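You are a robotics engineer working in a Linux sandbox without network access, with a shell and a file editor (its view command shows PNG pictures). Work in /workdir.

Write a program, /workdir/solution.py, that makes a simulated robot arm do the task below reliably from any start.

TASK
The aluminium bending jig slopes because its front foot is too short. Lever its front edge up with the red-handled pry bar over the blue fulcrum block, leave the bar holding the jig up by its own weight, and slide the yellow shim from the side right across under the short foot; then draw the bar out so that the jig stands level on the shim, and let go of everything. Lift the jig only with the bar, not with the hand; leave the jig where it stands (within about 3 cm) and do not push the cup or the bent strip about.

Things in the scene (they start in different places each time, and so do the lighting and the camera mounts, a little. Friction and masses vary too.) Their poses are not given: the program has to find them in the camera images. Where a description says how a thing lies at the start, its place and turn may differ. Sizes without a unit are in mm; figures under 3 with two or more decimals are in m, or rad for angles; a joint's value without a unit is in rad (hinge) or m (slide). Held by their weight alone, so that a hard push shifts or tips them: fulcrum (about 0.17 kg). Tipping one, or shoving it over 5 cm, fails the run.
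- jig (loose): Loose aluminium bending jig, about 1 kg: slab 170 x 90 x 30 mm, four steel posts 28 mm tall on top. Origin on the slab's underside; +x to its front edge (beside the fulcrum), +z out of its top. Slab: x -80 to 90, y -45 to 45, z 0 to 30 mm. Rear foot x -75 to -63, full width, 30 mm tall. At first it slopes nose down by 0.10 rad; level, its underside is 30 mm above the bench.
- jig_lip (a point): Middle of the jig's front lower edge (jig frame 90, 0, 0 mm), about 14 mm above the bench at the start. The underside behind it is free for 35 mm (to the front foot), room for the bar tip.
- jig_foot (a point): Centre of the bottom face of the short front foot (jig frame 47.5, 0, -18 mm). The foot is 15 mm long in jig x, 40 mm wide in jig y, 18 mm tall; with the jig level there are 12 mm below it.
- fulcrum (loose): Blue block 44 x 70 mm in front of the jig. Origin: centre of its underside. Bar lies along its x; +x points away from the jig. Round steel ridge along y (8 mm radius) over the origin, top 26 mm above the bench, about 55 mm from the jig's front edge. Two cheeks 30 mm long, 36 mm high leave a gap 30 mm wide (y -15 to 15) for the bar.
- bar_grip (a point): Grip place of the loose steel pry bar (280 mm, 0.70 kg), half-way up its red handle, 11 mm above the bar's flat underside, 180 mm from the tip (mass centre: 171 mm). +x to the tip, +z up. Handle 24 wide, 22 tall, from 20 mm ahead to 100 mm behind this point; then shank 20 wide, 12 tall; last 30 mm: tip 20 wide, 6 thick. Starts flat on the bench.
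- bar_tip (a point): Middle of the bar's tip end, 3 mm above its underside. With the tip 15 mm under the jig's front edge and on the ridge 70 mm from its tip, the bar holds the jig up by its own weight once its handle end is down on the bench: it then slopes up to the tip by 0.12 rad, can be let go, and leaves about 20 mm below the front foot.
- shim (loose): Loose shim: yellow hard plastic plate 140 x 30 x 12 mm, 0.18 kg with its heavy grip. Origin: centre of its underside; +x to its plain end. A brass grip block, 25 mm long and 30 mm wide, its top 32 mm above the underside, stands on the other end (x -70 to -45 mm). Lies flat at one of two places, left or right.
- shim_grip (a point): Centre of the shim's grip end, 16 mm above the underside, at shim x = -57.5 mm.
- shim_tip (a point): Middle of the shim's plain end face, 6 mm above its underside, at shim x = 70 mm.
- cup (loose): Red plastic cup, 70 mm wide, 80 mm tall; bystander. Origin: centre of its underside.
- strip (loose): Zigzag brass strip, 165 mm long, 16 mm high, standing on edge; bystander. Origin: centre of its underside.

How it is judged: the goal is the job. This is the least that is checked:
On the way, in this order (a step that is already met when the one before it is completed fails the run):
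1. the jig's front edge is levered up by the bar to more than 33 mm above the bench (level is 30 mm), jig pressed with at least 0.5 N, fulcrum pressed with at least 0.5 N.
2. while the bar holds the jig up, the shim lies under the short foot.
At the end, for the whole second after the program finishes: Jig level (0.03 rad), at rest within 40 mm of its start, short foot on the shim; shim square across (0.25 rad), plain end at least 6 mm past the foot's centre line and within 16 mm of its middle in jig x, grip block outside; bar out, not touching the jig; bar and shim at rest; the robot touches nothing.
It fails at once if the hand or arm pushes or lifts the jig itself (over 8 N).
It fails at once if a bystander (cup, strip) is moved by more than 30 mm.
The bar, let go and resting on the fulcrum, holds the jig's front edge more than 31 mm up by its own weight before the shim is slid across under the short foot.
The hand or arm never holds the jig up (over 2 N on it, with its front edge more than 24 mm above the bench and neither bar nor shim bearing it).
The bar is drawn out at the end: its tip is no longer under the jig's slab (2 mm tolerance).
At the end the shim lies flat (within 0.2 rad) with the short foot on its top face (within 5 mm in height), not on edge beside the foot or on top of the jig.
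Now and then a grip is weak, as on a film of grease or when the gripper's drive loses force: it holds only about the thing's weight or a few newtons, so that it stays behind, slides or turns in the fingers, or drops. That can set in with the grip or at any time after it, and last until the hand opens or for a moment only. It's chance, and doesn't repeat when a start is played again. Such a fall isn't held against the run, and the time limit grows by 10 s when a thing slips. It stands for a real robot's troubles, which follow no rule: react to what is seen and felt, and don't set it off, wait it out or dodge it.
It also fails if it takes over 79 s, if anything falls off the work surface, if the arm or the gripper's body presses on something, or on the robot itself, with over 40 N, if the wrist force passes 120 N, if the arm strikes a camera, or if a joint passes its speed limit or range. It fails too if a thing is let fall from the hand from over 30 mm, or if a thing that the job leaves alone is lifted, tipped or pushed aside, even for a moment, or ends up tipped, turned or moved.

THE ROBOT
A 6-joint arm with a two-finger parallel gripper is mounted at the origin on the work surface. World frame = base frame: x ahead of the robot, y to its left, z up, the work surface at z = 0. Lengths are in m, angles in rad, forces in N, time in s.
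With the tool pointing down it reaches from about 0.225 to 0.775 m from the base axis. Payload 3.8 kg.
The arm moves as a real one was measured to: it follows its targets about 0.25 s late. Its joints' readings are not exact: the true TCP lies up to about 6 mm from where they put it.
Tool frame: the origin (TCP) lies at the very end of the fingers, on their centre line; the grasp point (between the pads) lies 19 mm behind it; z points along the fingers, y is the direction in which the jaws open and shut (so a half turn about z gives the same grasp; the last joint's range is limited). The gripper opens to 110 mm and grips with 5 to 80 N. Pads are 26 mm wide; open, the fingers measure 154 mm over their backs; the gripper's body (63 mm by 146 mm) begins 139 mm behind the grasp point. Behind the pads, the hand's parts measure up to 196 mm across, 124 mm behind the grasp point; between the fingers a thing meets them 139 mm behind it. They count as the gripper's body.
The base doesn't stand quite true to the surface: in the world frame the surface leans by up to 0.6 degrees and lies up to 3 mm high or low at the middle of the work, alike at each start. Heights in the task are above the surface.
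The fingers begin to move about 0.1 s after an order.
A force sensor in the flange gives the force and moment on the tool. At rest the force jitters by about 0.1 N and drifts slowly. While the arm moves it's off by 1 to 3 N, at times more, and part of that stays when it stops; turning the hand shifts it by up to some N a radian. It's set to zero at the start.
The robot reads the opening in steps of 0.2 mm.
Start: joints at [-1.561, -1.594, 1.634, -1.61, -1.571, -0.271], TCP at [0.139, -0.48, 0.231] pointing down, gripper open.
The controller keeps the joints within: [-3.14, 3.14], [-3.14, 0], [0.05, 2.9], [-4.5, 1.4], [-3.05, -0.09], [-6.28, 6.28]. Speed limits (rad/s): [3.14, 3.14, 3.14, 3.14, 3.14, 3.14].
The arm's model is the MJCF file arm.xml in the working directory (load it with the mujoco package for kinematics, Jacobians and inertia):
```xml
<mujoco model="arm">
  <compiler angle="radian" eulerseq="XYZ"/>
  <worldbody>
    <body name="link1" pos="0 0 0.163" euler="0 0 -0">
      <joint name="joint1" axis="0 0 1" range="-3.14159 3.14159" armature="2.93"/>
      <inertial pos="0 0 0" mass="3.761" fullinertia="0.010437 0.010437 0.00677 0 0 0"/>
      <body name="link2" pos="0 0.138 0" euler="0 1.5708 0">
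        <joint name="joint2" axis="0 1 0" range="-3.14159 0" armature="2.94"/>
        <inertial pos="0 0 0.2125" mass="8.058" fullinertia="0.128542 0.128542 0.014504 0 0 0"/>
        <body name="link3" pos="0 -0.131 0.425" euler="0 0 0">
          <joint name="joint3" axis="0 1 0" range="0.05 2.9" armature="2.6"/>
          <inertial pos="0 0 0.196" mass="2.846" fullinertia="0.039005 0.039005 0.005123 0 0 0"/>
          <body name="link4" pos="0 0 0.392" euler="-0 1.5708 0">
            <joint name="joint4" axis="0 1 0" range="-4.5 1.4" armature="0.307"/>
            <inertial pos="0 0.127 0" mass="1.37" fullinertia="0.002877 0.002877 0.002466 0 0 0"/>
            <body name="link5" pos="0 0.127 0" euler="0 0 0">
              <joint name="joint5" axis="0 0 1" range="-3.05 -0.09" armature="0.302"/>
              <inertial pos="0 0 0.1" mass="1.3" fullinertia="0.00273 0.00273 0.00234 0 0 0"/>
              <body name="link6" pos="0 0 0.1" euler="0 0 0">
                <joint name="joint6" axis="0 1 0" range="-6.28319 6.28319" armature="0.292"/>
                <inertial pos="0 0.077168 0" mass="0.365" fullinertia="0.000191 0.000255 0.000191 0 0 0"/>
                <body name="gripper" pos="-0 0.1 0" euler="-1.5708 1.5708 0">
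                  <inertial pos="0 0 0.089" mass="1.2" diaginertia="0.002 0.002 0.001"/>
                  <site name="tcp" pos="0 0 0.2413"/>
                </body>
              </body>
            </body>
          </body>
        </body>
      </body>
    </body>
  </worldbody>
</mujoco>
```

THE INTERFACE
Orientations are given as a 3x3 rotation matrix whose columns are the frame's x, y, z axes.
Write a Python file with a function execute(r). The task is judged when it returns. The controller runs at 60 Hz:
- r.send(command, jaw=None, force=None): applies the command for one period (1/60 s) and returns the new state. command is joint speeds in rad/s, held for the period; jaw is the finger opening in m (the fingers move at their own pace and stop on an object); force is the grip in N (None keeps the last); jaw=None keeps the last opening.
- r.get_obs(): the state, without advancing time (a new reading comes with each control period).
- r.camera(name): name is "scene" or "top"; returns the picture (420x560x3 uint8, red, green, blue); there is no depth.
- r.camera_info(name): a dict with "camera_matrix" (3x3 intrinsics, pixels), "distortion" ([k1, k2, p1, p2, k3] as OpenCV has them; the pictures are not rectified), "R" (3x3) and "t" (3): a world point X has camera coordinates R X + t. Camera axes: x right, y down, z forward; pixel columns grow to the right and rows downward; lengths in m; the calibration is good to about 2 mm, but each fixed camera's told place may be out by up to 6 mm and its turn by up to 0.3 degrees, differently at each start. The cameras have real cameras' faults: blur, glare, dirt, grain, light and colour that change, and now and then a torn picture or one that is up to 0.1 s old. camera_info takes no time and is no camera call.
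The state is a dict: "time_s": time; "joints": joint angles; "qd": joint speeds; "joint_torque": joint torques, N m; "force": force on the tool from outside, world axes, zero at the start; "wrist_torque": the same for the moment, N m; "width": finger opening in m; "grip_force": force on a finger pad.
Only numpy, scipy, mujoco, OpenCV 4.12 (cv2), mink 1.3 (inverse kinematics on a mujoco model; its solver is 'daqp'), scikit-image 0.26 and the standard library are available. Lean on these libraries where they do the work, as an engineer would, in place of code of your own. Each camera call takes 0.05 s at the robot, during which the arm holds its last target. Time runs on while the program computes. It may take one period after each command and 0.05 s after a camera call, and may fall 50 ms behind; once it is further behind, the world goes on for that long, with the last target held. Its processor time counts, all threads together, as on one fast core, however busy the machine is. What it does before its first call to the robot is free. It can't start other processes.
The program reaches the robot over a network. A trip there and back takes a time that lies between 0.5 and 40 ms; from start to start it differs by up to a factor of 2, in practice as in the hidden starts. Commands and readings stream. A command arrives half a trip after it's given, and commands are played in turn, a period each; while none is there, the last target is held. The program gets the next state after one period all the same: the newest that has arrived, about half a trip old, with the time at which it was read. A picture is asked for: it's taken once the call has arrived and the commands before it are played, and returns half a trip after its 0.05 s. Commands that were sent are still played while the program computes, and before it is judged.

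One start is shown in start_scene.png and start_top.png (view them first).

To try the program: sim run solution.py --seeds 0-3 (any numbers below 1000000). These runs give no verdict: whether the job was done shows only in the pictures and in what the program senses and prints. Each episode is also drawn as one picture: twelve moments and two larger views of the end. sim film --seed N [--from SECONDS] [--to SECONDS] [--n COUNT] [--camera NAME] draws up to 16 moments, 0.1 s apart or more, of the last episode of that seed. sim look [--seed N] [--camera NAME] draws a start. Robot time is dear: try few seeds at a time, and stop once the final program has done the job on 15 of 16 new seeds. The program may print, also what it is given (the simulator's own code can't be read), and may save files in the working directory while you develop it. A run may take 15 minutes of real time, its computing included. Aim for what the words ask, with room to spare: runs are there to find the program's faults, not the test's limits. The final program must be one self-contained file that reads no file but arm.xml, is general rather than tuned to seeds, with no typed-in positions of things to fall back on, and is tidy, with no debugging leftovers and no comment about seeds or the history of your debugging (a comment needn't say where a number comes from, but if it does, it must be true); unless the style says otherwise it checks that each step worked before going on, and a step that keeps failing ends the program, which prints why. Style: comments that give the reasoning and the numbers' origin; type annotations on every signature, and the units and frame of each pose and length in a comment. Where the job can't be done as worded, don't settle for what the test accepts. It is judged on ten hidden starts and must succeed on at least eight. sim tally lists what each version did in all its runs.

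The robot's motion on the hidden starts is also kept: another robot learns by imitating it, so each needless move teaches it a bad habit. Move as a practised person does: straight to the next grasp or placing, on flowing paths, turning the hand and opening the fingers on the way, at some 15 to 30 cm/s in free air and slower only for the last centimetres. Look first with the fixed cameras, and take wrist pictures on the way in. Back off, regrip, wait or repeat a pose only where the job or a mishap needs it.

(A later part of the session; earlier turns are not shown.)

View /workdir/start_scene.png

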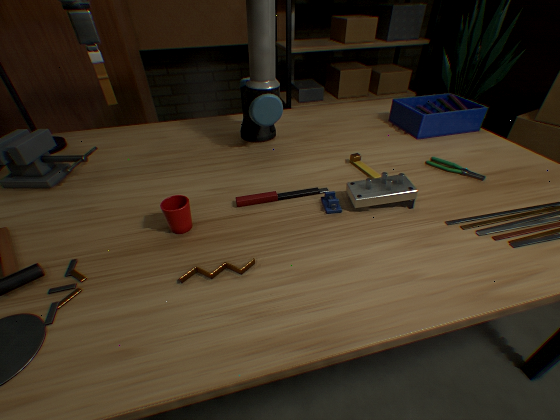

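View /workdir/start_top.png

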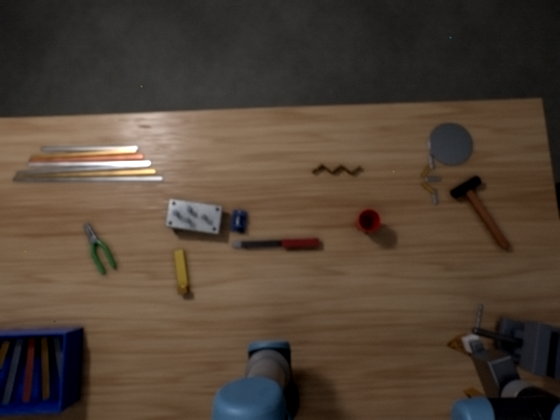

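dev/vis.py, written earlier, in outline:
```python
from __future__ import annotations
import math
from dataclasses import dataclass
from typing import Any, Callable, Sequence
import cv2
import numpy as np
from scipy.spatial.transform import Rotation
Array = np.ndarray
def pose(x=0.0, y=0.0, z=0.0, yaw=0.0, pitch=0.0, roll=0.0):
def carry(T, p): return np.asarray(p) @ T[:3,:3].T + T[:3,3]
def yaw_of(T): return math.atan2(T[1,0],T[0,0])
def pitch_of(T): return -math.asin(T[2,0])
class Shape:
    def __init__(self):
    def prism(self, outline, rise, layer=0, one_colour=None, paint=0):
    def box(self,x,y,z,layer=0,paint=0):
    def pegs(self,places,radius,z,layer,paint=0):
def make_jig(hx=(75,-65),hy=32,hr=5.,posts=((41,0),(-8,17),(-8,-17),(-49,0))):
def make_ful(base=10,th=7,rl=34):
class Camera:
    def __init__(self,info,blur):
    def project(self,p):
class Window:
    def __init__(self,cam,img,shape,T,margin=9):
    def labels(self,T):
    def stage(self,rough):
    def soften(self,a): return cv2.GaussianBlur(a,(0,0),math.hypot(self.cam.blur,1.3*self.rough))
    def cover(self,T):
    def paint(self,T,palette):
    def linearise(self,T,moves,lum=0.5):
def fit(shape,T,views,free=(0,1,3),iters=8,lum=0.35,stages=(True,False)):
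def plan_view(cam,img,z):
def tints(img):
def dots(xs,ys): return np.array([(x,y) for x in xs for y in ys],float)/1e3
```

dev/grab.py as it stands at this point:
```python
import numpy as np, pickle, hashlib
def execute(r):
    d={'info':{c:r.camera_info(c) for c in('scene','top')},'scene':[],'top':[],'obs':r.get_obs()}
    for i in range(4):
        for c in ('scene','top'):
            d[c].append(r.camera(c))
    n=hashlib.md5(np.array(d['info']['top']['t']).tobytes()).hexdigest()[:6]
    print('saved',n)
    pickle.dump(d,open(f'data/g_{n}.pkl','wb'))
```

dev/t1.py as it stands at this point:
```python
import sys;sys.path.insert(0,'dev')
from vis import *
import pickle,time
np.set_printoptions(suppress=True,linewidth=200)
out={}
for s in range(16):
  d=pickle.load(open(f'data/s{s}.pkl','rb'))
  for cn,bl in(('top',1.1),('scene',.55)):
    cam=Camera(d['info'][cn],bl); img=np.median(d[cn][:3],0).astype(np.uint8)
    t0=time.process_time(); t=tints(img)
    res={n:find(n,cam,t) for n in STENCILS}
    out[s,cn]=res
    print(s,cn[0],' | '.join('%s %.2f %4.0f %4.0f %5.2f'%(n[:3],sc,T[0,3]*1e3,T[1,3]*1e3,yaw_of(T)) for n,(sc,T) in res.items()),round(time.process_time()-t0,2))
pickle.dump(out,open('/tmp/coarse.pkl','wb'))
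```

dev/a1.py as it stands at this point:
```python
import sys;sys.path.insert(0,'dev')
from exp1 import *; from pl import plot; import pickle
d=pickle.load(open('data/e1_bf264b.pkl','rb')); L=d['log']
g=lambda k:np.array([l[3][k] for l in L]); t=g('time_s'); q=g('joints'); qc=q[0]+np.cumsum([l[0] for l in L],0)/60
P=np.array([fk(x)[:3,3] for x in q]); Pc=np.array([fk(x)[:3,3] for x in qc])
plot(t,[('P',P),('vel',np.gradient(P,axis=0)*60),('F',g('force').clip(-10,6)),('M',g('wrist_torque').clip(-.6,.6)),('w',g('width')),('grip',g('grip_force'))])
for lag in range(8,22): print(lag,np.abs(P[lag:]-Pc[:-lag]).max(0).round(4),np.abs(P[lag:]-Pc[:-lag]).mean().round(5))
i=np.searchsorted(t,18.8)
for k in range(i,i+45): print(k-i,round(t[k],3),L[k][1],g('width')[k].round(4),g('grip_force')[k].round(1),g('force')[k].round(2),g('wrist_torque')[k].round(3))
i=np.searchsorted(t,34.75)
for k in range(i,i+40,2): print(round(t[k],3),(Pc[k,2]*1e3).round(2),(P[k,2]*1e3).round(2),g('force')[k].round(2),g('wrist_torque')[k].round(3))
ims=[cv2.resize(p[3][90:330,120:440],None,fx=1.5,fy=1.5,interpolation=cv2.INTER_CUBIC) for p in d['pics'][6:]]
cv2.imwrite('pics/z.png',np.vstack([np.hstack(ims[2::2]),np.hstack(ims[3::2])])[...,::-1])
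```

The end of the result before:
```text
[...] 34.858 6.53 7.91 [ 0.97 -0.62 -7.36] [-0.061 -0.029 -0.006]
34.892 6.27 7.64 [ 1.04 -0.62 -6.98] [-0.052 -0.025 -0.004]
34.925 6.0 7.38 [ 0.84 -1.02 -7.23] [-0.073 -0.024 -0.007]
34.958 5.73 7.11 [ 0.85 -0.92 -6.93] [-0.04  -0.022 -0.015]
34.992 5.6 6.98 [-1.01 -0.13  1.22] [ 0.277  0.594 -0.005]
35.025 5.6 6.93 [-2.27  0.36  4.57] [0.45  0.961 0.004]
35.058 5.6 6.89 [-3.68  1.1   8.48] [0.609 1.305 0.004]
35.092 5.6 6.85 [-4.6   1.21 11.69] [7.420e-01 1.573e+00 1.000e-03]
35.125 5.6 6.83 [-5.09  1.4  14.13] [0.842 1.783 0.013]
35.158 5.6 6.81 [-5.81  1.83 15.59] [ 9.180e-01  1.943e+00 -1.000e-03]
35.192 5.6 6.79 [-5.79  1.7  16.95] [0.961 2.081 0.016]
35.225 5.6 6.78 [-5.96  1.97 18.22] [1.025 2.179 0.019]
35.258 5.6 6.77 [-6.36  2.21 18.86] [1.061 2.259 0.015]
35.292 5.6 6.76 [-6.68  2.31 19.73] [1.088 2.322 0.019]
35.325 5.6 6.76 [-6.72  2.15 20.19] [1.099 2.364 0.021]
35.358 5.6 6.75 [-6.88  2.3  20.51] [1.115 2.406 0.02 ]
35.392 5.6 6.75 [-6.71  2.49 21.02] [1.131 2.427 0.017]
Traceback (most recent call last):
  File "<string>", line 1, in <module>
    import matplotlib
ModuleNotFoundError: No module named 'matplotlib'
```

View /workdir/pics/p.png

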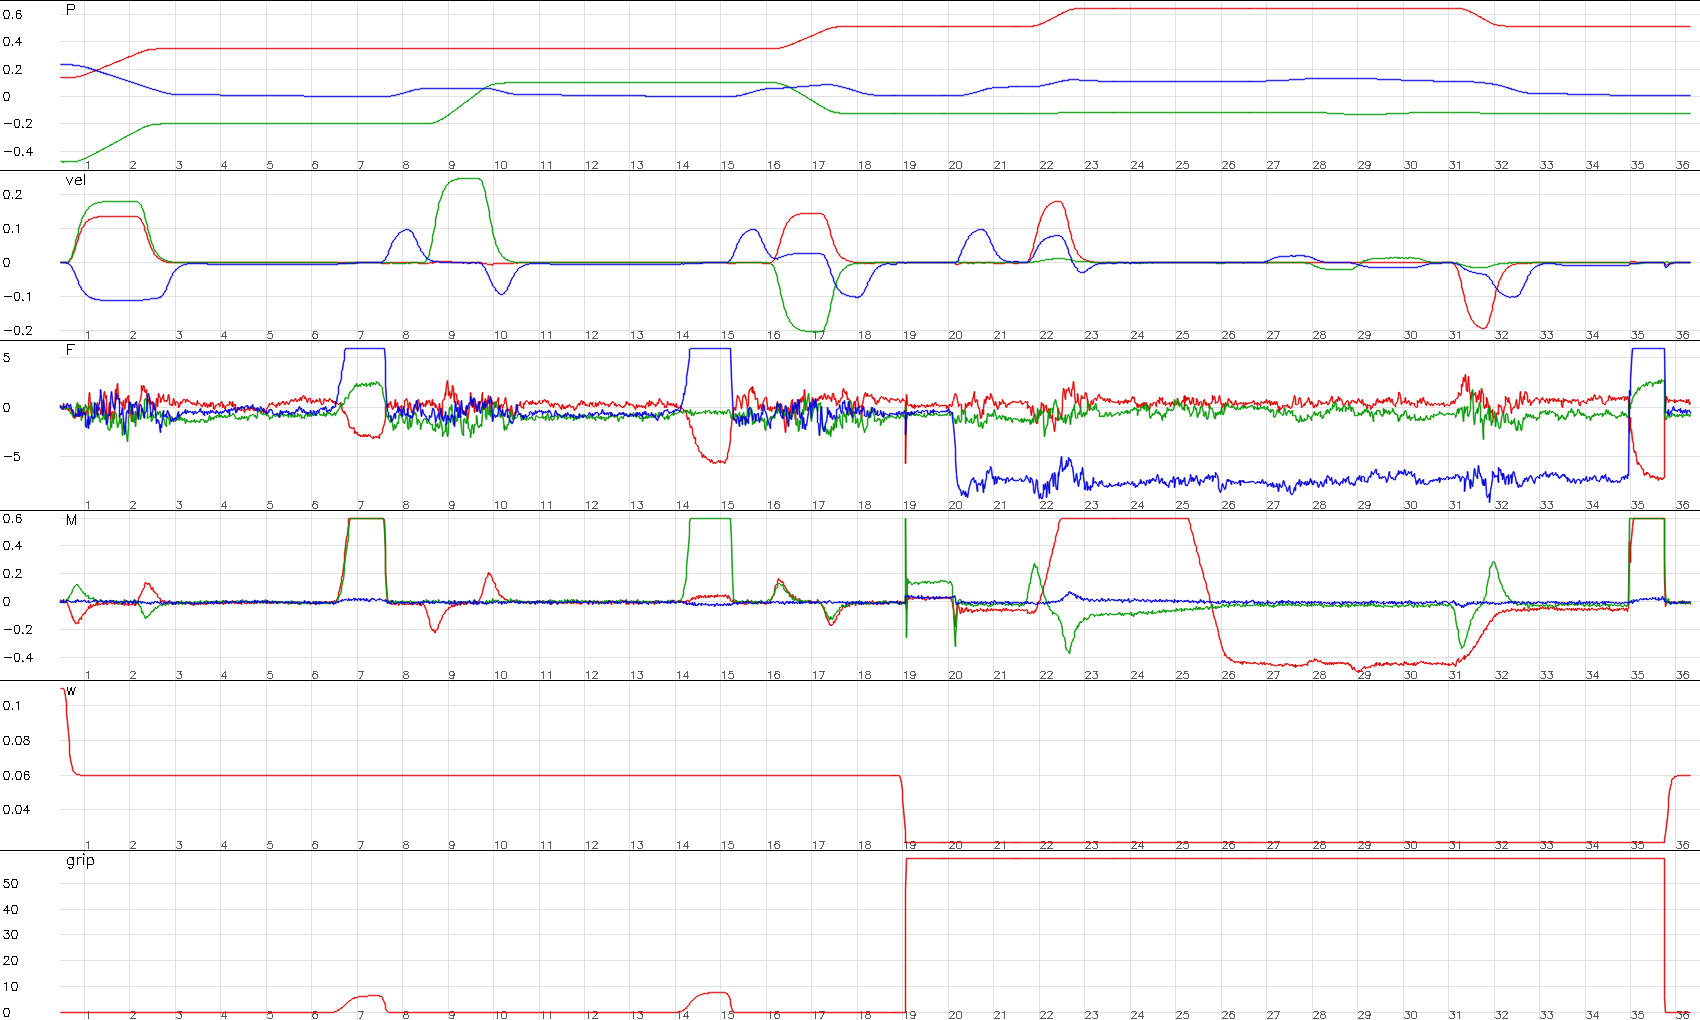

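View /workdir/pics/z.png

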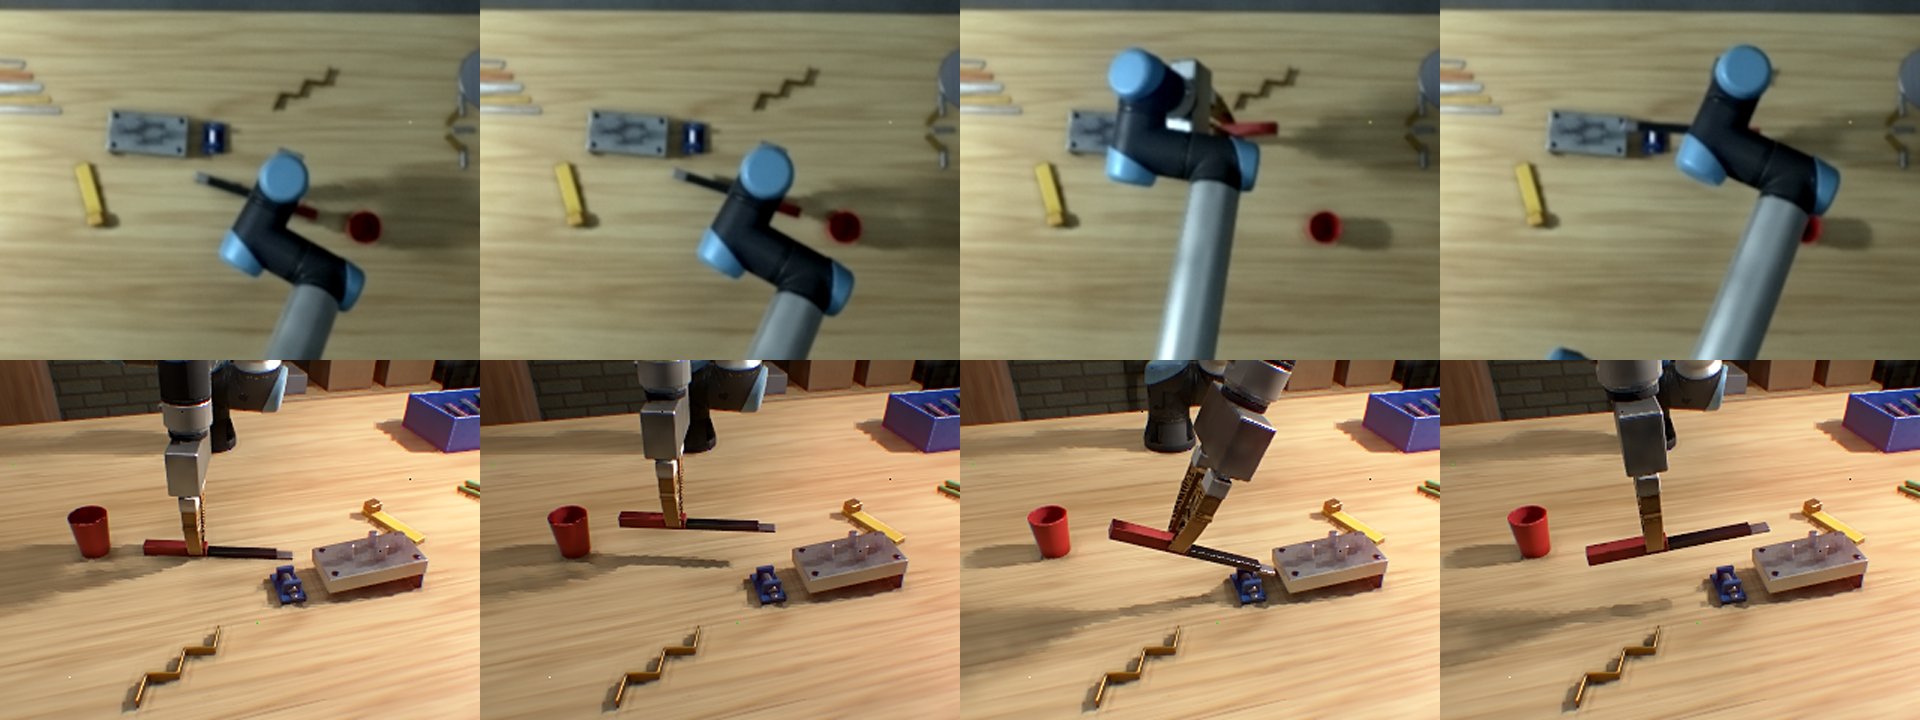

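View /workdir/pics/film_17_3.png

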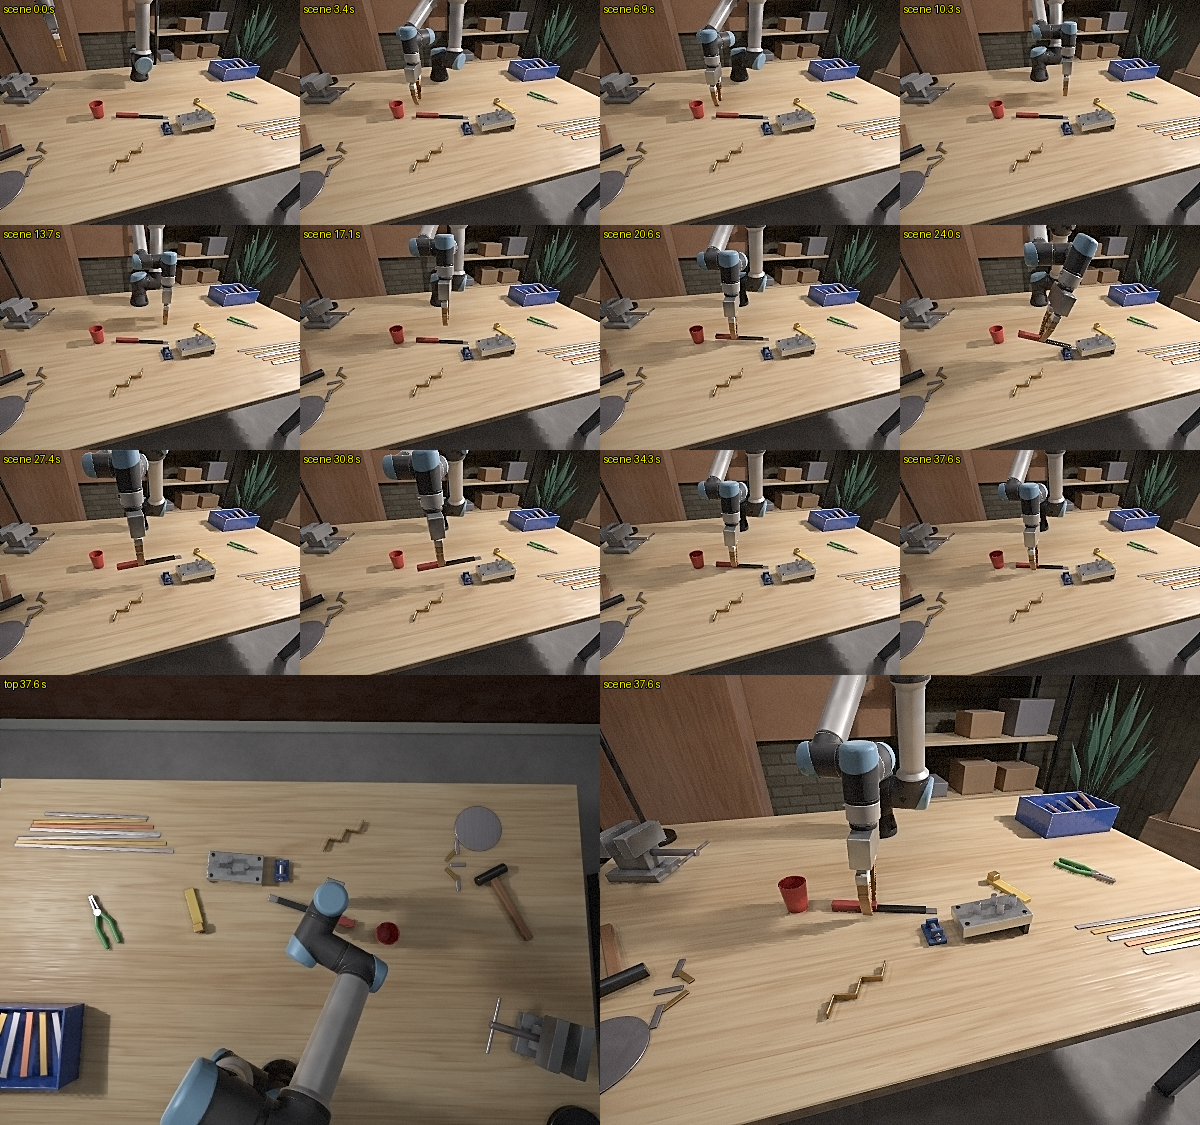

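```bash
cd /workdir; sed -i 's/range(4)/range(3)/' dev/grab.py; sim run dev/grab.py --seeds 16-47 > /tmp/o.txt; python - <<'E'
import re,os
t=open('/tmp/o.txt').read()
for s,n in re.findall(r'seed (\d+):.*?saved (\w+)',t,re.S): os.rename(f'data/g_{n}.pkl',f'data/s{s}.pkl')
E
cat >> dev/vis.py <<'E'
def zig(amp=11,n=41,L=82.5):
    x=np.linspace(-L,L,n); return np.c_[x,np.interp(x,np.linspace(-L,L,6),amp*np.array([1,-1,1,-1,1,-1]))]
def make_strip(amp=11,th=2,L=82.5):
    s=Shape(); v=zig(amp,6,L)
    for (x0,y0),(x1,y1) in zip(v,v[1:]): s.prism([(x0,y0-th,0),(x1,y1-th,0),(x1,y1+th,0),(x0,y0+th,0)],(0,0,16))
    return s
E
cat > dev/t6.py <<'E'
import sys;sys.path.insert(0,'dev')
import vis
from vis import *
import pickle
tiles=[]
W=(GX>.25)&(GX<.88)&(abs(GY)<.5)
for s in range(12):
    d=pickle.load(open(f'data/s{s}.pkl','rb')); V=[];o=[]
    for cn,bl,k in(('top',1.1,7),('scene',.55,11)):
        cam=Camera(d['info'][cn],bl); img=np.median(d[cn][:3],0).astype(np.uint8); V.append((cam,img))
        b=np.log(cv2.GaussianBlur(img[...,2],(0,0),.7)+15.).astype(np.float32)
        t={'line':np.clip(cv2.morphologyEx(b,cv2.MORPH_BLACKHAT,np.ones((k,k),np.uint8))/.4,0,1)}
        for sg in(1,-1):
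            STENCILS['strip']=(.008,0,[('line',1,zig(11*sg,16)/1e3),('line',-1,np.vstack([zig(11*sg,11)+[0,17],zig(11*sg,11)-[0,17]])/1e3)])
            sc,T=find('strip',cam,t,W); o.append((round(sc,2),(T[:2,3]*1e3).round().tolist(),round(yaw_of(T),2)))
            if cn=='top' and sg==1: T0=T
    print(s,o)
    Y,X=np.meshgrid(np.arange(50,-50,-.5)/1e3,np.arange(-110,110,.5)/1e3,indexing='ij')
    tiles.append(np.vstack([cv2.remap(i,c.project(carry(T0,np.dstack([X,Y,X*0+.016]))).astype(np.float32),None,cv2.INTER_CUBIC) for c,i in V]))
cv2.imwrite('pics/z.png',np.vstack([np.hstack(tiles[i*4:i*4+4]) for i in range(3)])[...,::-1])
E
python dev/t6.py
```

View /workdir/pics/z.png

```text
0 [(0.73, [750.0, -164.0], 1.68), (0.86, [756.0, -197.0], 1.68), (0.65, [756.0, -224.0], 1.68), (0.76, [750.0, -191.0], 1.75)]
1 [(0.68, [714.0, -182.0], 1.95), (0.8, [726.0, -212.0], 1.88), (0.75, [726.0, -185.0], 1.95), (0.87, [738.0, -215.0], 1.95)]
2 [(0.64, [753.0, -173.0], 1.12), (0.75, [741.0, -200.0], 1.12), (0.64, [747.0, -164.0], 1.12), (0.75, [732.0, -194.0], 1.12)]
3 [(0.71, [780.0, -221.0], 2.02), (0.8, [768.0, -197.0], 2.09), (0.64, [783.0, -218.0], 2.02), (0.81, [768.0, -191.0], 2.09)]
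4 [(0.73, [765.0, -179.0], 1.61), (0.84, [765.0, -212.0], 1.61), (0.63, [759.0, -176.0], 1.68), (0.8, [765.0, -209.0], 1.61)]
5 [(0.7, [759.0, -182.0], 1.75), (0.8, [765.0, -215.0], 1.75), (0.68, [771.0, -239.0], 1.75), (0.82, [765.0, -209.0], 1.75)]
6 [(0.55, [771.0, -185.0], 1.61), (0.66, [771.0, -218.0], 1.61), (0.71, [756.0, -176.0], 1.61), (0.88, [756.0, -209.0], 1.61)]
7 [(0.7, [756.0, -158.0], 0.98), (0.82, [738.0, -185.0], 0.98), (0.6, [753.0, -152.0], 0.98), (0.68, [735.0, -176.0], 0.98)]
8 [(0.6, [756.0, -185.0], 1.26), (0.69, [747.0, -215.0], 1.26), (0.67, [759.0, -173.0], 1.26), (0.81, [750.0, -200.0], 1.26)]
9 [(0.7, [741.0, -155.0], 1.95), (0.73, [753.0, -185.0], 1.88), (0.7, [729.0, -149.0], 1.95), (0.87, [741.0, -179.0], 1.95)]
10 [(0.68, [735.0, -158.0], 1.88), (0.82, [744.0, -188.0], 1.88), (0.61, [759.0, -212.0], 1.88), (0.59, [741.0, -173.0], 1.88)]
11 [(0.58, [774.0, -200.0], 1.19), (0.7, [762.0, -227.0], 1.19), (0.66, [780.0, -203.0], 1.19), (0.78, [768.0, -233.0], 1.19)]
```

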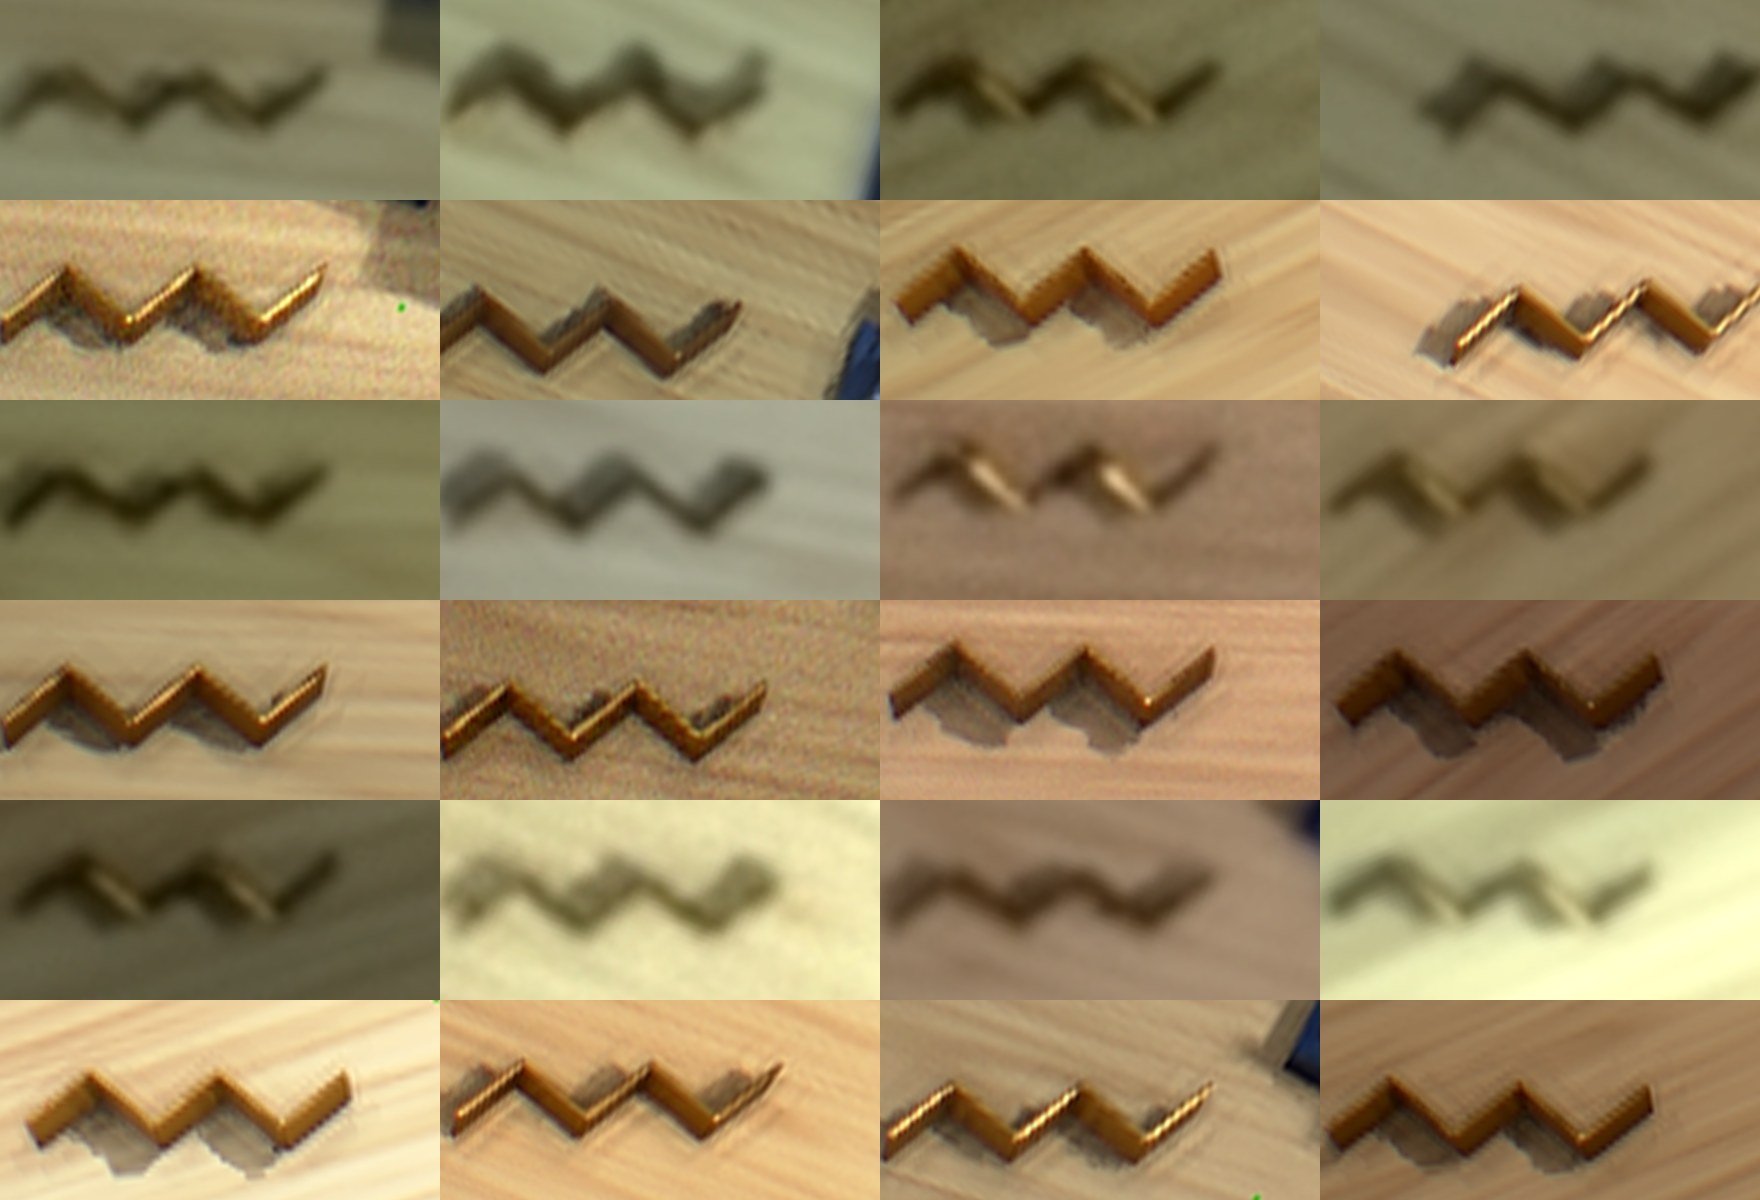

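```bash
cd /workdir; cat > solution.py <<'E'
"""Level the bending jig: lever it up with the pry bar, slide the shim under its short foot, draw the bar out.

Both fixed cameras locate the things by fitting their known shapes to the pictures. Cameras and arm disagree by
up to a centimetre, more than the bar's 5 mm of play between the fulcrum's cheeks, so picking up the bar also
serves to register one to the other. Heights are found by touch. After every step the program looks at what the
step did, and chooses the next from what it sees, so a slip simply leads to the step that is needed again.

Units are m, rad, N and s, except where a comment says mm. A Pose is a 4x4 matrix that takes a thing's own frame
to the world (base) frame, unless a comment names other frames. Positive pitch turns a frame's +x downward.
Own frames: jig, fulcrum, shim, cup and strip as in the task. Bar: origin on its underside below the grip place,
+x to the tip. Hand: origin at the TCP, +y along the jaws' travel, +z from the fingertips to the wrist.
"""
import math
from collections import Counter, deque
from dataclasses import dataclass
from typing import Any, Callable, Iterable, Sequence

import cv2
import mink
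import mujoco
import numpy as np
from scipy.ndimage import convolve1d
from scipy.spatial.transform import Rotation

cv2.setNumThreads(1)  # All threads' time is counted, so more of them gain nothing.

Array = np.ndarray
Pose = np.ndarray
Span = tuple[float, float]
Guard = Callable[[], bool]
MM = 1e-3
X, Y, Z, YAW, PITCH = range(5)  # A pose's coordinates. Nothing in this job needs roll.
FLAT = (X, Y, YAW)  # The coordinates left free to a thing that stands on the bench.


class Mishap(Exception):
    """A step did not do what it should; the message says what was seen or felt."""


# ---------------------------------------------------------------------------------------------------- geometry

def pose(x: float = 0.0, y: float = 0.0, z: float = 0.0, yaw: float = 0.0, pitch: float = 0.0) -> Pose:
    """The pose shifted by x, y, z (m), then turned about z and about its own y (rad)."""
    result = np.eye(4)
    result[:3, :3] = Rotation.from_euler("ZY", (yaw, pitch)).as_matrix()
    result[:3, 3] = x, y, z
    return result


def coords(frame: Pose) -> Array:
    """The inverse of pose(): x, y, z (m), yaw, pitch (rad)."""
    return np.array([*frame[:3, 3], math.atan2(frame[1, 0], frame[0, 0]), -math.asin(frame[2, 0])])


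def carry(frame: Pose, points: Any) -> Array:
    """Points (m) given in `frame`, expressed in its parent."""
    return np.asarray(points) @ frame[:3, :3].T + frame[:3, 3]


def seen_from(frame: Pose, other: Pose) -> Pose:
    """The world pose `other`, expressed in `frame`."""
    return np.linalg.inv(frame) @ other


def grid(xs: Iterable[float], ys: Iterable[float], z: float = 0.0) -> Array:
    """Every (x, y, z) of the given values; mm in, m out."""
    return np.array([(x, y, z) for x in xs for y in ys]) * MM


class Shape:
    """A thing's solids in its own frame. The builders take mm and store m.

    Solids are drawn by rising `layer`. Each face has a colour of its own in a picture, and faces of one `paint`
    have like colours. Paint 0 is the one that shows as `tint`. The thing tilts about `pivot`, a point on the bench.
    """

    def __init__(self, tint: str, pivot: Sequence[float] = (0, 0, 0)) -> None:
        self.tint = tint
        self.pivot = pose(*np.multiply(pivot, MM))
        self.corners = np.zeros((0, 3))
        self.solids: list[tuple[int, Array, slice, list]] = []  # layer, centre, its corners, its faces
        self.paints: list[int] = []  # of colours 1, 2, ...; colour 0 is the background
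        self.boxes: list[tuple[Pose, Array]] = []  # centre's pose and half sizes, for keeping clear

    def prism(self, outline: Any, rise: Sequence[float], layer: int, paint: int, plain: bool = False) -> None:
        """A convex `outline` swept along `rise`; a `plain` one has one colour all over."""
        first, count = len(self.corners), len(outline)
        self.corners = np.vstack([self.corners, np.multiply(outline, MM), np.add(outline, rise) * MM])
        centre = self.corners[first:].mean(0)
        ring = first + np.arange(count)
        faces = []
        for face in [ring + count, ring] + [[a, b, b + count, a + count] for a, b in zip(ring, np.roll(ring, 1))]:
            a, b, c = self.corners[face[:3]]
            normal = np.cross(b - a, c - b)
            normal *= np.sign(normal @ (a - centre))
            if not (plain and faces):
                self.paints.append(paint)
            faces.append((np.array(face), normal, normal @ a, len(self.paints)))
        self.solids.append((layer, centre, slice(first, first + 2 * count), faces))

    def block(self, x: Span, y: Span, z: Span, layer: int = 0, paint: int = 0, yaw: float = 0.0) -> "Shape":
        """A box over the given spans, turned by `yaw` (rad) about its centre."""
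        centre, half = pose(*np.mean([x, y, z], 1) * MM, yaw), np.ptp([x, y, z], axis=1) * MM / 2
        bottom = carry(centre, half * [(-1, -1, -1), (1, -1, -1), (1, 1, -1), (-1, 1, -1)])
        self.prism(bottom / MM, (0, 0, z[1] - z[0]), layer, paint)
        self.boxes.append((centre, half))
        return self


def disc(radius: float) -> Array:
    """Eight points on a circle about the origin, in the unit of `radius`."""
    turn = (np.arange(8) + 0.5) * math.pi / 4
    return radius * np.c_[np.cos(turn), np.sin(turn)]


# Sizes in mm, from the task. Those it does not give were measured in the cameras' pictures: the jig's screw holes
# and post places, the fulcrum's base and cheek thickness, and the strip's bends.
JIG_HOLES = grid((-65, 75), (-32, 32), 30) / MM
STRIP_BENDS = np.c_[np.linspace(-80, 80, 6), [-12, 12] * 3]


def make_shapes() -> dict[str, Shape]:
    """The shapes of all things, in the order in which they are looked for."""
    jig = Shape("grey", pivot=(-69, 0, -30)).block((-80, 90), (-45, 45), (0, 30), 1)
    jig.paints[1:] = [1] * 5  # Only its top is grey: the sides mirror the bench.
    jig.block((-75, -63), (-45, 45), (-30, 0), 0, 2).block((40, 55), (-20, 20), (-18, 0), 0, 2)
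    for hole in JIG_HOLES:
        jig.prism(np.c_[disc(5), np.zeros(8)] + hole, (0, 0, 0.1), 2, 3, plain=True)
    for post in (41, 0, 30), (-8, 17, 30), (-8, -17, 30), (-49, 0, 30):
        jig.prism(np.c_[disc(8), np.zeros(8)] + post, (0, 0, 28), 3, 0, plain=True)
    jig.boxes.append((pose(-4 * MM, 0, 44 * MM), np.array([53, 25, 14]) * MM))  # round all four posts

    fulcrum = Shape("blue").block((-22, 22), (-35, 35), (0, 10))
    fulcrum.block((-15, 15), (15, 22), (10, 36), 1).block((-15, 15), (-22, -15), (10, 36), 1)
    for start, length in (-34, 12), (-15, 30), (22, 12):  # The ridge passes through the cheeks.
        fulcrum.prism(np.insert(disc(8) + (0, 18), 1, start, axis=1), (0, length, 0), 1, 1)

    bar = Shape("red", pivot=(-100, 0, 0)).block((-100, 20), (-12, 12), (0, 22))
    bar.block((20, 150), (-10, 10), (0, 12), 0, 1).block((150, 180), (-10, 10), (0, 6), 0, 2)
    shim = Shape("yellow").block((-70, 70), (-15, 15), (0, 12)).block((-70, -45), (-15, 15), (12, 32), 1, 1)
    cup = Shape("red").block((-37, 37), (-37, 37), (0, 80))
    strip = Shape("line")
    for a, b in zip(STRIP_BENDS, STRIP_BENDS[1:]):
        (x, y), half = (a + b) / 2, math.dist(a, b) / 2 + 1
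        strip.block((x - half, x + half), (y - 2, y + 2), (0, 16), yaw=math.atan2(*(b - a)[::-1]))
    return {"jig": jig, "fulcrum": fulcrum, "bar": bar, "shim": shim, "cup": cup, "strip": strip}


SHAPES = make_shapes()
JIG_DOWN, JIG_UP = 0.101, -0.07  # the jig's pitch on its short foot, and on the bar (rad)
LIP = (0.090, 0.0, 0.0)  # m, jig frame
FOOT_X, JIG_HALF_WIDTH = 0.0475, 0.045  # m, jig frame
RIDGE_Z, RIDGE_RADIUS = 0.018, 0.008  # the ridge's axis above the bench, and its radius (m)
BAR_TIP, BAR_END, BAR_MASS_CENTRE = 0.180, -0.100, 0.009  # m, along x of the bar frame
SHIM_TIP = 0.070  # m, along x of the shim frame


def tilted(name: str, frame: Pose, pitch: float) -> Pose:
    """A thing's world pose, moved to have its pivot on the bench and the given pitch (rad)."""
    pivot = SHAPES[name].pivot
    x, y, _, yaw, _ = coords(frame @ pivot)
    return pose(x, y, 0.0, yaw, pitch) @ np.linalg.inv(pivot)


# ------------------------------------------------------------------------------------------------------ vision

class Camera:
    """A fixed camera. `centre` (m, world) is corrected as the cameras are registered to each other and the arm."""

    def __init__(self, info: dict, blur: float) -> None:
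        self.matrix, self.distortion, self.turn = (np.array(info[k]) for k in ("camera_matrix", "distortion", "R"))
        self.centre = -self.turn.T @ info["t"]
        self.blur = blur  # standard deviation, pixels

    def project(self, points: Array) -> Array:
        """The pixels of world points (m)."""
        local = (points - self.centre) @ self.turn.T
        return cv2.projectPoints(local, np.zeros(3), np.zeros(3), self.matrix, self.distortion)[0][:, 0]


# The search covers the bench in front of the arm: a plan of cells, rows along world x and columns along y (m).
CELL = 0.003
PLAN_X, PLAN_Y = np.meshgrid(np.arange(0.10, 1.05, CELL), np.arange(-0.75, 0.75, CELL), indexing="ij")
WORK_AREA = (PLAN_X > 0.25) & (np.abs(PLAN_Y) < 0.52) & (np.hypot(PLAN_X, PLAN_Y) < 0.87)


@dataclass(frozen=True)
class Stencil:
    """What a thing looks like from above: tints at points of its own frame (m), each with a weight."""
    height: float  # of the face that shows, above the bench (m)
    anchor: float  # x of a point well inside the thing's tint, and seldom hidden (m, own frame)
    turns: float  # the yaw after which it looks the same again (rad)
    terms: tuple[tuple[str, float, Array], ...]


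def make_stencils() -> dict[str, Stencil]:
    """Each thing's tint counts for it inside its outline and against it just outside. Points in mm."""
    line = np.linspace
    zigzag = np.c_[line(-80, 80, 16), np.interp(line(-80, 80, 16), *STRIP_BENDS.T), np.zeros(16)] * MM
    return {
        "jig": Stencil(0.052, 0.005, math.pi, (
            ("grey", 0.6, grid(line(-60, 70, 4), (-28, 0, 28))), ("spot", 1.0, JIG_HOLES * MM),
            ("grey", -0.6, np.vstack([grid(line(-60, 70, 4), (-62, 62)), grid((-97, 107), (-25, 25))])))),
        "fulcrum": Stencil(0.015, 0.0, math.pi, (
            ("blue", 1.0, grid((-15, 15), line(-27, 27, 4))),
            ("blue", -1.0, np.vstack([grid((-34, 34), (-24, 0, 24)), grid((-12, 12), (-50, 50))])))),
        "bar": Stencil(0.018, -0.040, 2 * math.pi, (
            ("red", 1.0, grid(line(-92, 12, 8), (0,))),
            ("red", -1.0, np.vstack([grid(line(-85, 5, 4), (-27, 27)), grid((-114, 34), (0,))])),
            ("dark", 0.5, grid(line(35, 140, 5), (0,))), ("dark", -0.5, grid(line(35, 140, 3), (-25, 25))))),
        "shim": Stencil(0.012, -0.028, 2 * math.pi, (
            ("yellow", 1.0, grid(line(-38, 62, 5), (-7, 7))),
            ("yellow", -1.0, np.vstack([grid(line(-38, 62, 4), (-27, 27)), grid((80, 90), (0,))])),
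            ("warm", 0.4, grid((-62, -55), (-5, 5))), ("warm", -0.4, grid((55, 62), (-5, 5))))),
        "cup": Stencil(0.060, 0.0, 0.01, (
            ("red", 1.0, grid((-18, 0, 18), (-18, 0, 18))), ("red", -0.5, np.c_[disc(60), np.zeros(8)] * MM))),
        "strip": Stencil(0.008, 0.0, math.pi, (
            ("line", 1.0, zigzag), ("line", -1.0, np.vstack([zigzag + (0, side, 0) for side in (-0.017, 0.017)])))),
    }


STENCILS = make_stencils()


class View:
    """One picture, with the pixels that the arm may cover."""

    def __init__(self, camera: Camera, image: Array, arm_hulls: list[Array]) -> None:
        self.camera, self.image = camera, image
        self.arm = self.silhouette(arm_hulls)
        # Light and white balance change, so colours are taken relative to the wood around them.
        small = cv2.resize(image, None, fx=0.25, fy=0.25, interpolation=cv2.INTER_AREA)
        small[self.arm[::4, ::4] > 0] = np.median(small[len(small) // 3: -len(small) // 3].reshape(-1, 3), 0)
        self.wood = cv2.resize(cv2.medianBlur(small, 21), image.shape[1::-1]).astype(np.float32)
        self.tints: dict[str, Array] = {}

    def silhouette(self, hulls: Iterable[Array]) -> Array:
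        """A mask of the convex hulls of sets of world points (m), a little widened for blur."""
        mask = np.zeros(self.image.shape[:2], np.uint8)
        for points in hulls:
            cv2.fillConvexPoly(mask, cv2.convexHull(self.camera.project(points).round().astype(np.int32)), 1)
        return cv2.dilate(mask, np.ones((3, 3), np.uint8))

    def hidden(self, things: dict[str, Pose], name: str) -> Array:
        """A mask of the pixels where the arm or another of the `things` could be taken for `name`."""
        return self.arm | self.silhouette(carry(frame, SHAPES[other].corners[corners])
                                          for other, frame in things.items() if other != name
                                          for _, _, corners, _ in SHAPES[other].solids)

    def tint(self, kind: str) -> Array:
        """How strongly each pixel has a tint, from 0 to 1. The divisors are about what the things show."""
        if not self.tints:
            ratio = (cv2.GaussianBlur(self.image, (0, 0), 0.7) + 0.12 * self.wood + 2) / (1.12 * self.wood + 2)
            red, green, blue = cv2.split(cv2.log(ratio))
            light = (red + green + blue) / 3
            dot = cv2.getStructuringElement(cv2.MORPH_ELLIPSE, (5, 5))
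            self.tints = {
                "red": (red - green) / 0.6, "warm": (red - green) / 0.6 + 0.5,
                "blue": blue - red, "grey": (blue - red) / 0.25, "dark": -light,
                "yellow": (green - blue) / 0.45 * np.clip(1.25 + green / 0.4, 0, 1),
                "spot": cv2.morphologyEx(light, cv2.MORPH_BLACKHAT, dot) / 0.4,
                "line": cv2.morphologyEx(blue, cv2.MORPH_BLACKHAT, np.ones((9, 9), np.uint8)) / 0.4}
        return np.clip(self.tints[kind], 0, 1)

    def find(self, name: str, things: dict[str, Pose]) -> tuple[float, Pose]:
        """Search the work area with a thing's stencil: the best score, and that world pose of it on the bench."""
        stencil, camera = STENCILS[name], self.camera
        corner = np.array([PLAN_X[0, 0], PLAN_Y[0, 0], stencil.height]) - camera.centre
        plan_to_ray = camera.turn @ np.c_[(0, CELL, 0), (CELL, 0, 0), corner]
        pixels = cv2.initUndistortRectifyMap(camera.matrix, camera.distortion, np.linalg.inv(plan_to_ray),
                                             np.eye(3), PLAN_X.shape[::-1], cv2.CV_16SC2)
        plans = {kind: cv2.remap(self.tint(kind), *pixels, cv2.INTER_LINEAR) for kind, _, _ in stencil.terms}
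        hidden = cv2.remap(self.hidden(things, name), *pixels, cv2.INTER_NEAREST) > 0

        # Only cells amid the thing's main tint are tried, at every 4 degrees.
        reach = 17 if name == "jig" else 5
        lead = cv2.blur(plans[stencil.terms[0][0]] * ~hidden, (reach, reach)) * WORK_AREA
        cells = np.flatnonzero(lead >= 0.6 * lead.max())
        cells = cells[np.argsort(-lead.flat[cells])[:2500]].astype(np.int32)
        yaws = np.arange(0, stencil.turns, math.radians(4))
        score = np.zeros((len(yaws), len(cells)), np.float32)
        for kind, weight, points in stencil.terms:
            turned = np.outer(points[:, X] - stencil.anchor + 1j * points[:, Y], np.exp(1j * yaws)) / CELL
            steps = (turned.real.round() * PLAN_X.shape[1] + turned.imag.round()).astype(np.int32)
            plan = np.where(hidden, np.float32(0.5 if weight > 0 or kind == "warm" else 0.0), plans[kind])
            score += weight * plan.take(steps[..., None] + cells, mode="clip").mean(0)
        yaw, cell = np.unravel_index(score.argmax(), score.shape)
        place = pose(PLAN_X.flat[cells[cell]], PLAN_Y.flat[cells[cell]], yaw=yaws[yaw])
        return float(score.max()), place @ pose(-stencil.anchor)


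class Window:
    """The part of a view around one thing, in which its shape is drawn and compared with the picture."""
    FINE = 4  # drawn pixels to a picture's pixel, each way
    ROUGH_BLUR = 1.3  # pixels; widens the range from which a fit finds its way to about 12 mm
    SHADE_WEIGHT = 0.35  # Brightness counts less than hue, or shadows would pull the outline towards them.

    def __init__(self, view: View, hidden: Array, shape: Shape, frame: Pose) -> None:
        self.view, self.shape = view, shape
        pixels, size = view.camera.project(carry(frame, shape.corners)), np.array(hidden.shape[::-1])
        self.origin = np.clip(pixels.min(0) - 9, 0, size - 8).astype(int)
        far = np.clip(pixels.max(0) + 10, self.origin + 8, size).astype(int)
        self.part = np.s_[self.origin[1]:far[1], self.origin[0]:far[0]]
        self.image = view.image[self.part].astype(np.float32)
        self.usable = hidden[self.part] == 0
        self.wood = view.wood[self.part].mean((0, 1)) + 1
        along_wood = np.outer(self.wood, self.wood) / (self.wood @ self.wood)
        self.metric = np.eye(3, dtype=np.float32) - (1 - self.SHADE_WEIGHT) * along_wood
        self.colours = len(shape.paints) + 1
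        bins = np.arange(self.usable.size).reshape(self.usable.shape) * self.colours
        self.bins = bins.repeat(self.FINE, 0).repeat(self.FINE, 1)
        self.gain = 0.0  # how much better than bare background the shape explained the picture when last compared
        self.core = np.zeros_like(self.usable)  # the pixels that then lay well inside its main paint

    def draw(self, frame: Pose) -> Array:
        """The shape's colour numbers at a world pose, far solids first."""
        eye = (self.view.camera.centre - frame[:3, 3]) @ frame[:3, :3]
        pixels = self.view.camera.project(carry(frame, self.shape.corners))
        points = (((pixels - self.origin + 0.5) * self.FINE - 0.5) * 16).round().astype(np.int32)
        drawing = np.zeros(self.bins.shape, np.uint8)
        for *_, faces in sorted(self.shape.solids, key=lambda solid: (solid[0], -math.dist(solid[1], eye))):
            for face, normal, offset, colour in faces:
                if normal @ eye > offset:
                    cv2.fillConvexPoly(drawing, points[face], colour, shift=4)
        return drawing

    def compare(self, frame: Pose, nudges: list[tuple[Pose, Pose]], rough: bool) -> tuple[Array, Array]:
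        """Gauss-Newton normal equations at a world pose, in units of the `nudges` (poses either side of it)."""
        blur = math.hypot(self.view.camera.blur, self.ROUGH_BLUR * rough)
        image = cv2.GaussianBlur(self.image, (0, 0), self.ROUGH_BLUR) if rough else self.image
        counts = np.bincount((self.bins + self.draw(frame)).ravel(), minlength=self.usable.size * self.colours)
        cover = cv2.GaussianBlur(counts.reshape(*self.usable.shape, -1).astype(np.float32), (0, 0), blur)
        cover /= self.FINE ** 2
        paints = np.array(self.shape.paints)
        self.core = self.usable & (cover[..., 1:] @ (paints == 0) > 0.7)
        on = self.usable & (cover[..., 0] < 0.985)
        if on.sum() < 10:
            self.gain = 0.0
            return np.zeros((len(nudges), len(nudges))), np.zeros(len(nudges))

        # What lies behind the outline is filled in from the pixels just outside it, shadows and all.
        outside = np.dstack([image, np.ones_like(image[..., 0])]) * (self.usable & (cover[..., 0] > 0.96))[..., None]
        spread = cv2.GaussianBlur(outside, (0, 0), 5.0)
        if not rough:
            spread = 0.05 * spread + cv2.GaussianBlur(outside, (0, 0), 1.5)
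        behind = (spread[on][:, :3] + 1e-6 * self.wood) / (spread[on][:, 3:] + 1e-6)

        # The faces' colours follow by least squares, with glints and dirt weighted down. While the pose is rough,
        # like paints are tied hard, or a side face would take the background's colour and stay out there.
        faces, own = cover[on][:, 1:], image[on] - cover[on][:, :1] * behind
        alike = (paints[:, None] == paints) * 1.0
        tie = (np.eye(len(paints)) - alike / alike.sum(1)) * (300.0 if rough else 0.5) + 1e-3 * np.eye(len(paints))
        weight = np.ones(len(own))
        for _ in range(2):
            colours = np.linalg.solve(faces.T * weight @ faces + tie, faces.T * weight @ own).clip(0, 255)
            misfit = (own - faces @ colours) @ self.metric
            error = (misfit ** 2).sum(1)
            variance = np.median(error) + 4.0
            weight = 1 / (1 + error / (4 * variance))
        bare_error, scale = (((image[on] - behind) @ self.metric) ** 2).sum(1), 0.005 * self.wood @ self.wood
        self.gain = float(np.log((scale + bare_error) / (scale + error)).sum())

        palette = np.zeros((256, 1, 4), np.uint8)  # red, green, blue, and the share of background
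        palette[0, 0, 3], palette[1:self.colours, 0, :3] = 255, colours.round()
        slopes = []
        for pair in nudges:
            plus, minus = (cv2.resize(cv2.LUT(cv2.merge([self.draw(nudged)] * 4), palette), self.usable.shape[::-1],
                                      interpolation=cv2.INTER_AREA).astype(np.float32) for nudged in pair)
            change = cv2.GaussianBlur(plus - minus, (0, 0), blur)[on] / 2
            slopes.append(((change[:, :3] + change[:, 3:] / 255 * behind) @ self.metric).ravel())
        weighted = np.reshape(slopes, (len(nudges), misfit.size)) * weight.repeat(3) / variance
        return weighted @ np.reshape(slopes, weighted.shape).T, weighted @ misfit.ravel()


def fit(name: str, guesses: Sequence[Pose], views: Sequence[View], things: dict[str, Pose],
        free: Sequence[int] = FLAT) -> tuple[Pose, float]:
    """Refine the likeliest guess of a thing's world pose in the `free` coordinates of its pivot.

    Returns the pose, and the share of the thing's visible main paint that does show its tint there.
    """
    shape, free = SHAPES[name], list(free)
    masks = [view.hidden(things, name) for view in views]

    def gain(guess: Pose) -> float:
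        trial = [Window(view, mask, shape, guess) for view, mask in zip(views, masks)]
        for window in trial:
            window.compare(guess, [], rough=True)
        return sum(window.gain for window in trial)

    start = max(guesses, key=gain) if len(guesses) > 1 else guesses[0]
    windows = [Window(view, mask, shape, start) for view, mask in zip(views, masks)]
    unpivot, values = np.linalg.inv(shape.pivot), coords(start @ shape.pivot)
    turn = 0.0018 / np.abs(carry(unpivot, shape.corners)).max()
    nudges = np.diag([0.0012, 0.0012, 0.0012, turn, turn])[free]  # Each moves the outline by about half a pixel.
    for rough, settled in (True, 0.5), (False, 0.15):
        for _ in range(6):
            pairs = [(pose(*values + nudge) @ unpivot, pose(*values - nudge) @ unpivot) for nudge in nudges]
            matrix, vector = map(sum, zip(*(w.compare(pose(*values) @ unpivot, pairs, rough) for w in windows)))
            # Re-estimated colours soak up part of each step, so it is lengthened.
            step = np.clip(1.3 * np.linalg.solve(matrix + 0.1 * np.eye(len(free)), vector), -4, 4)
            values += step @ nudges
            if np.abs(step).max() < settled:
                break
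    tinted = np.concatenate([w.view.tint(shape.tint)[w.part][w.core] > 0.25 for w in windows])
    return pose(*values) @ unpivot, float(tinted.mean()) if len(tinted) >= 15 else 0.0


# --------------------------------------------------------------------------------------------------------- arm

PERIOD = 1 / 60
Leg = tuple[Pose, float]  # a world pose of the hand, and the speed (m/s) on the way to it
FAST, BRISK, SLOW, CREEP = 0.28, 0.15, 0.07, 0.025  # m/s: free air, near things, last centimetres, to a contact
TURN_RADIUS = 0.2  # m; a turn takes as long as the travel of a point this far out, about the bar's tip


def hann(periods: int) -> Array:
    """Weights for a smooth moving average over that many periods."""
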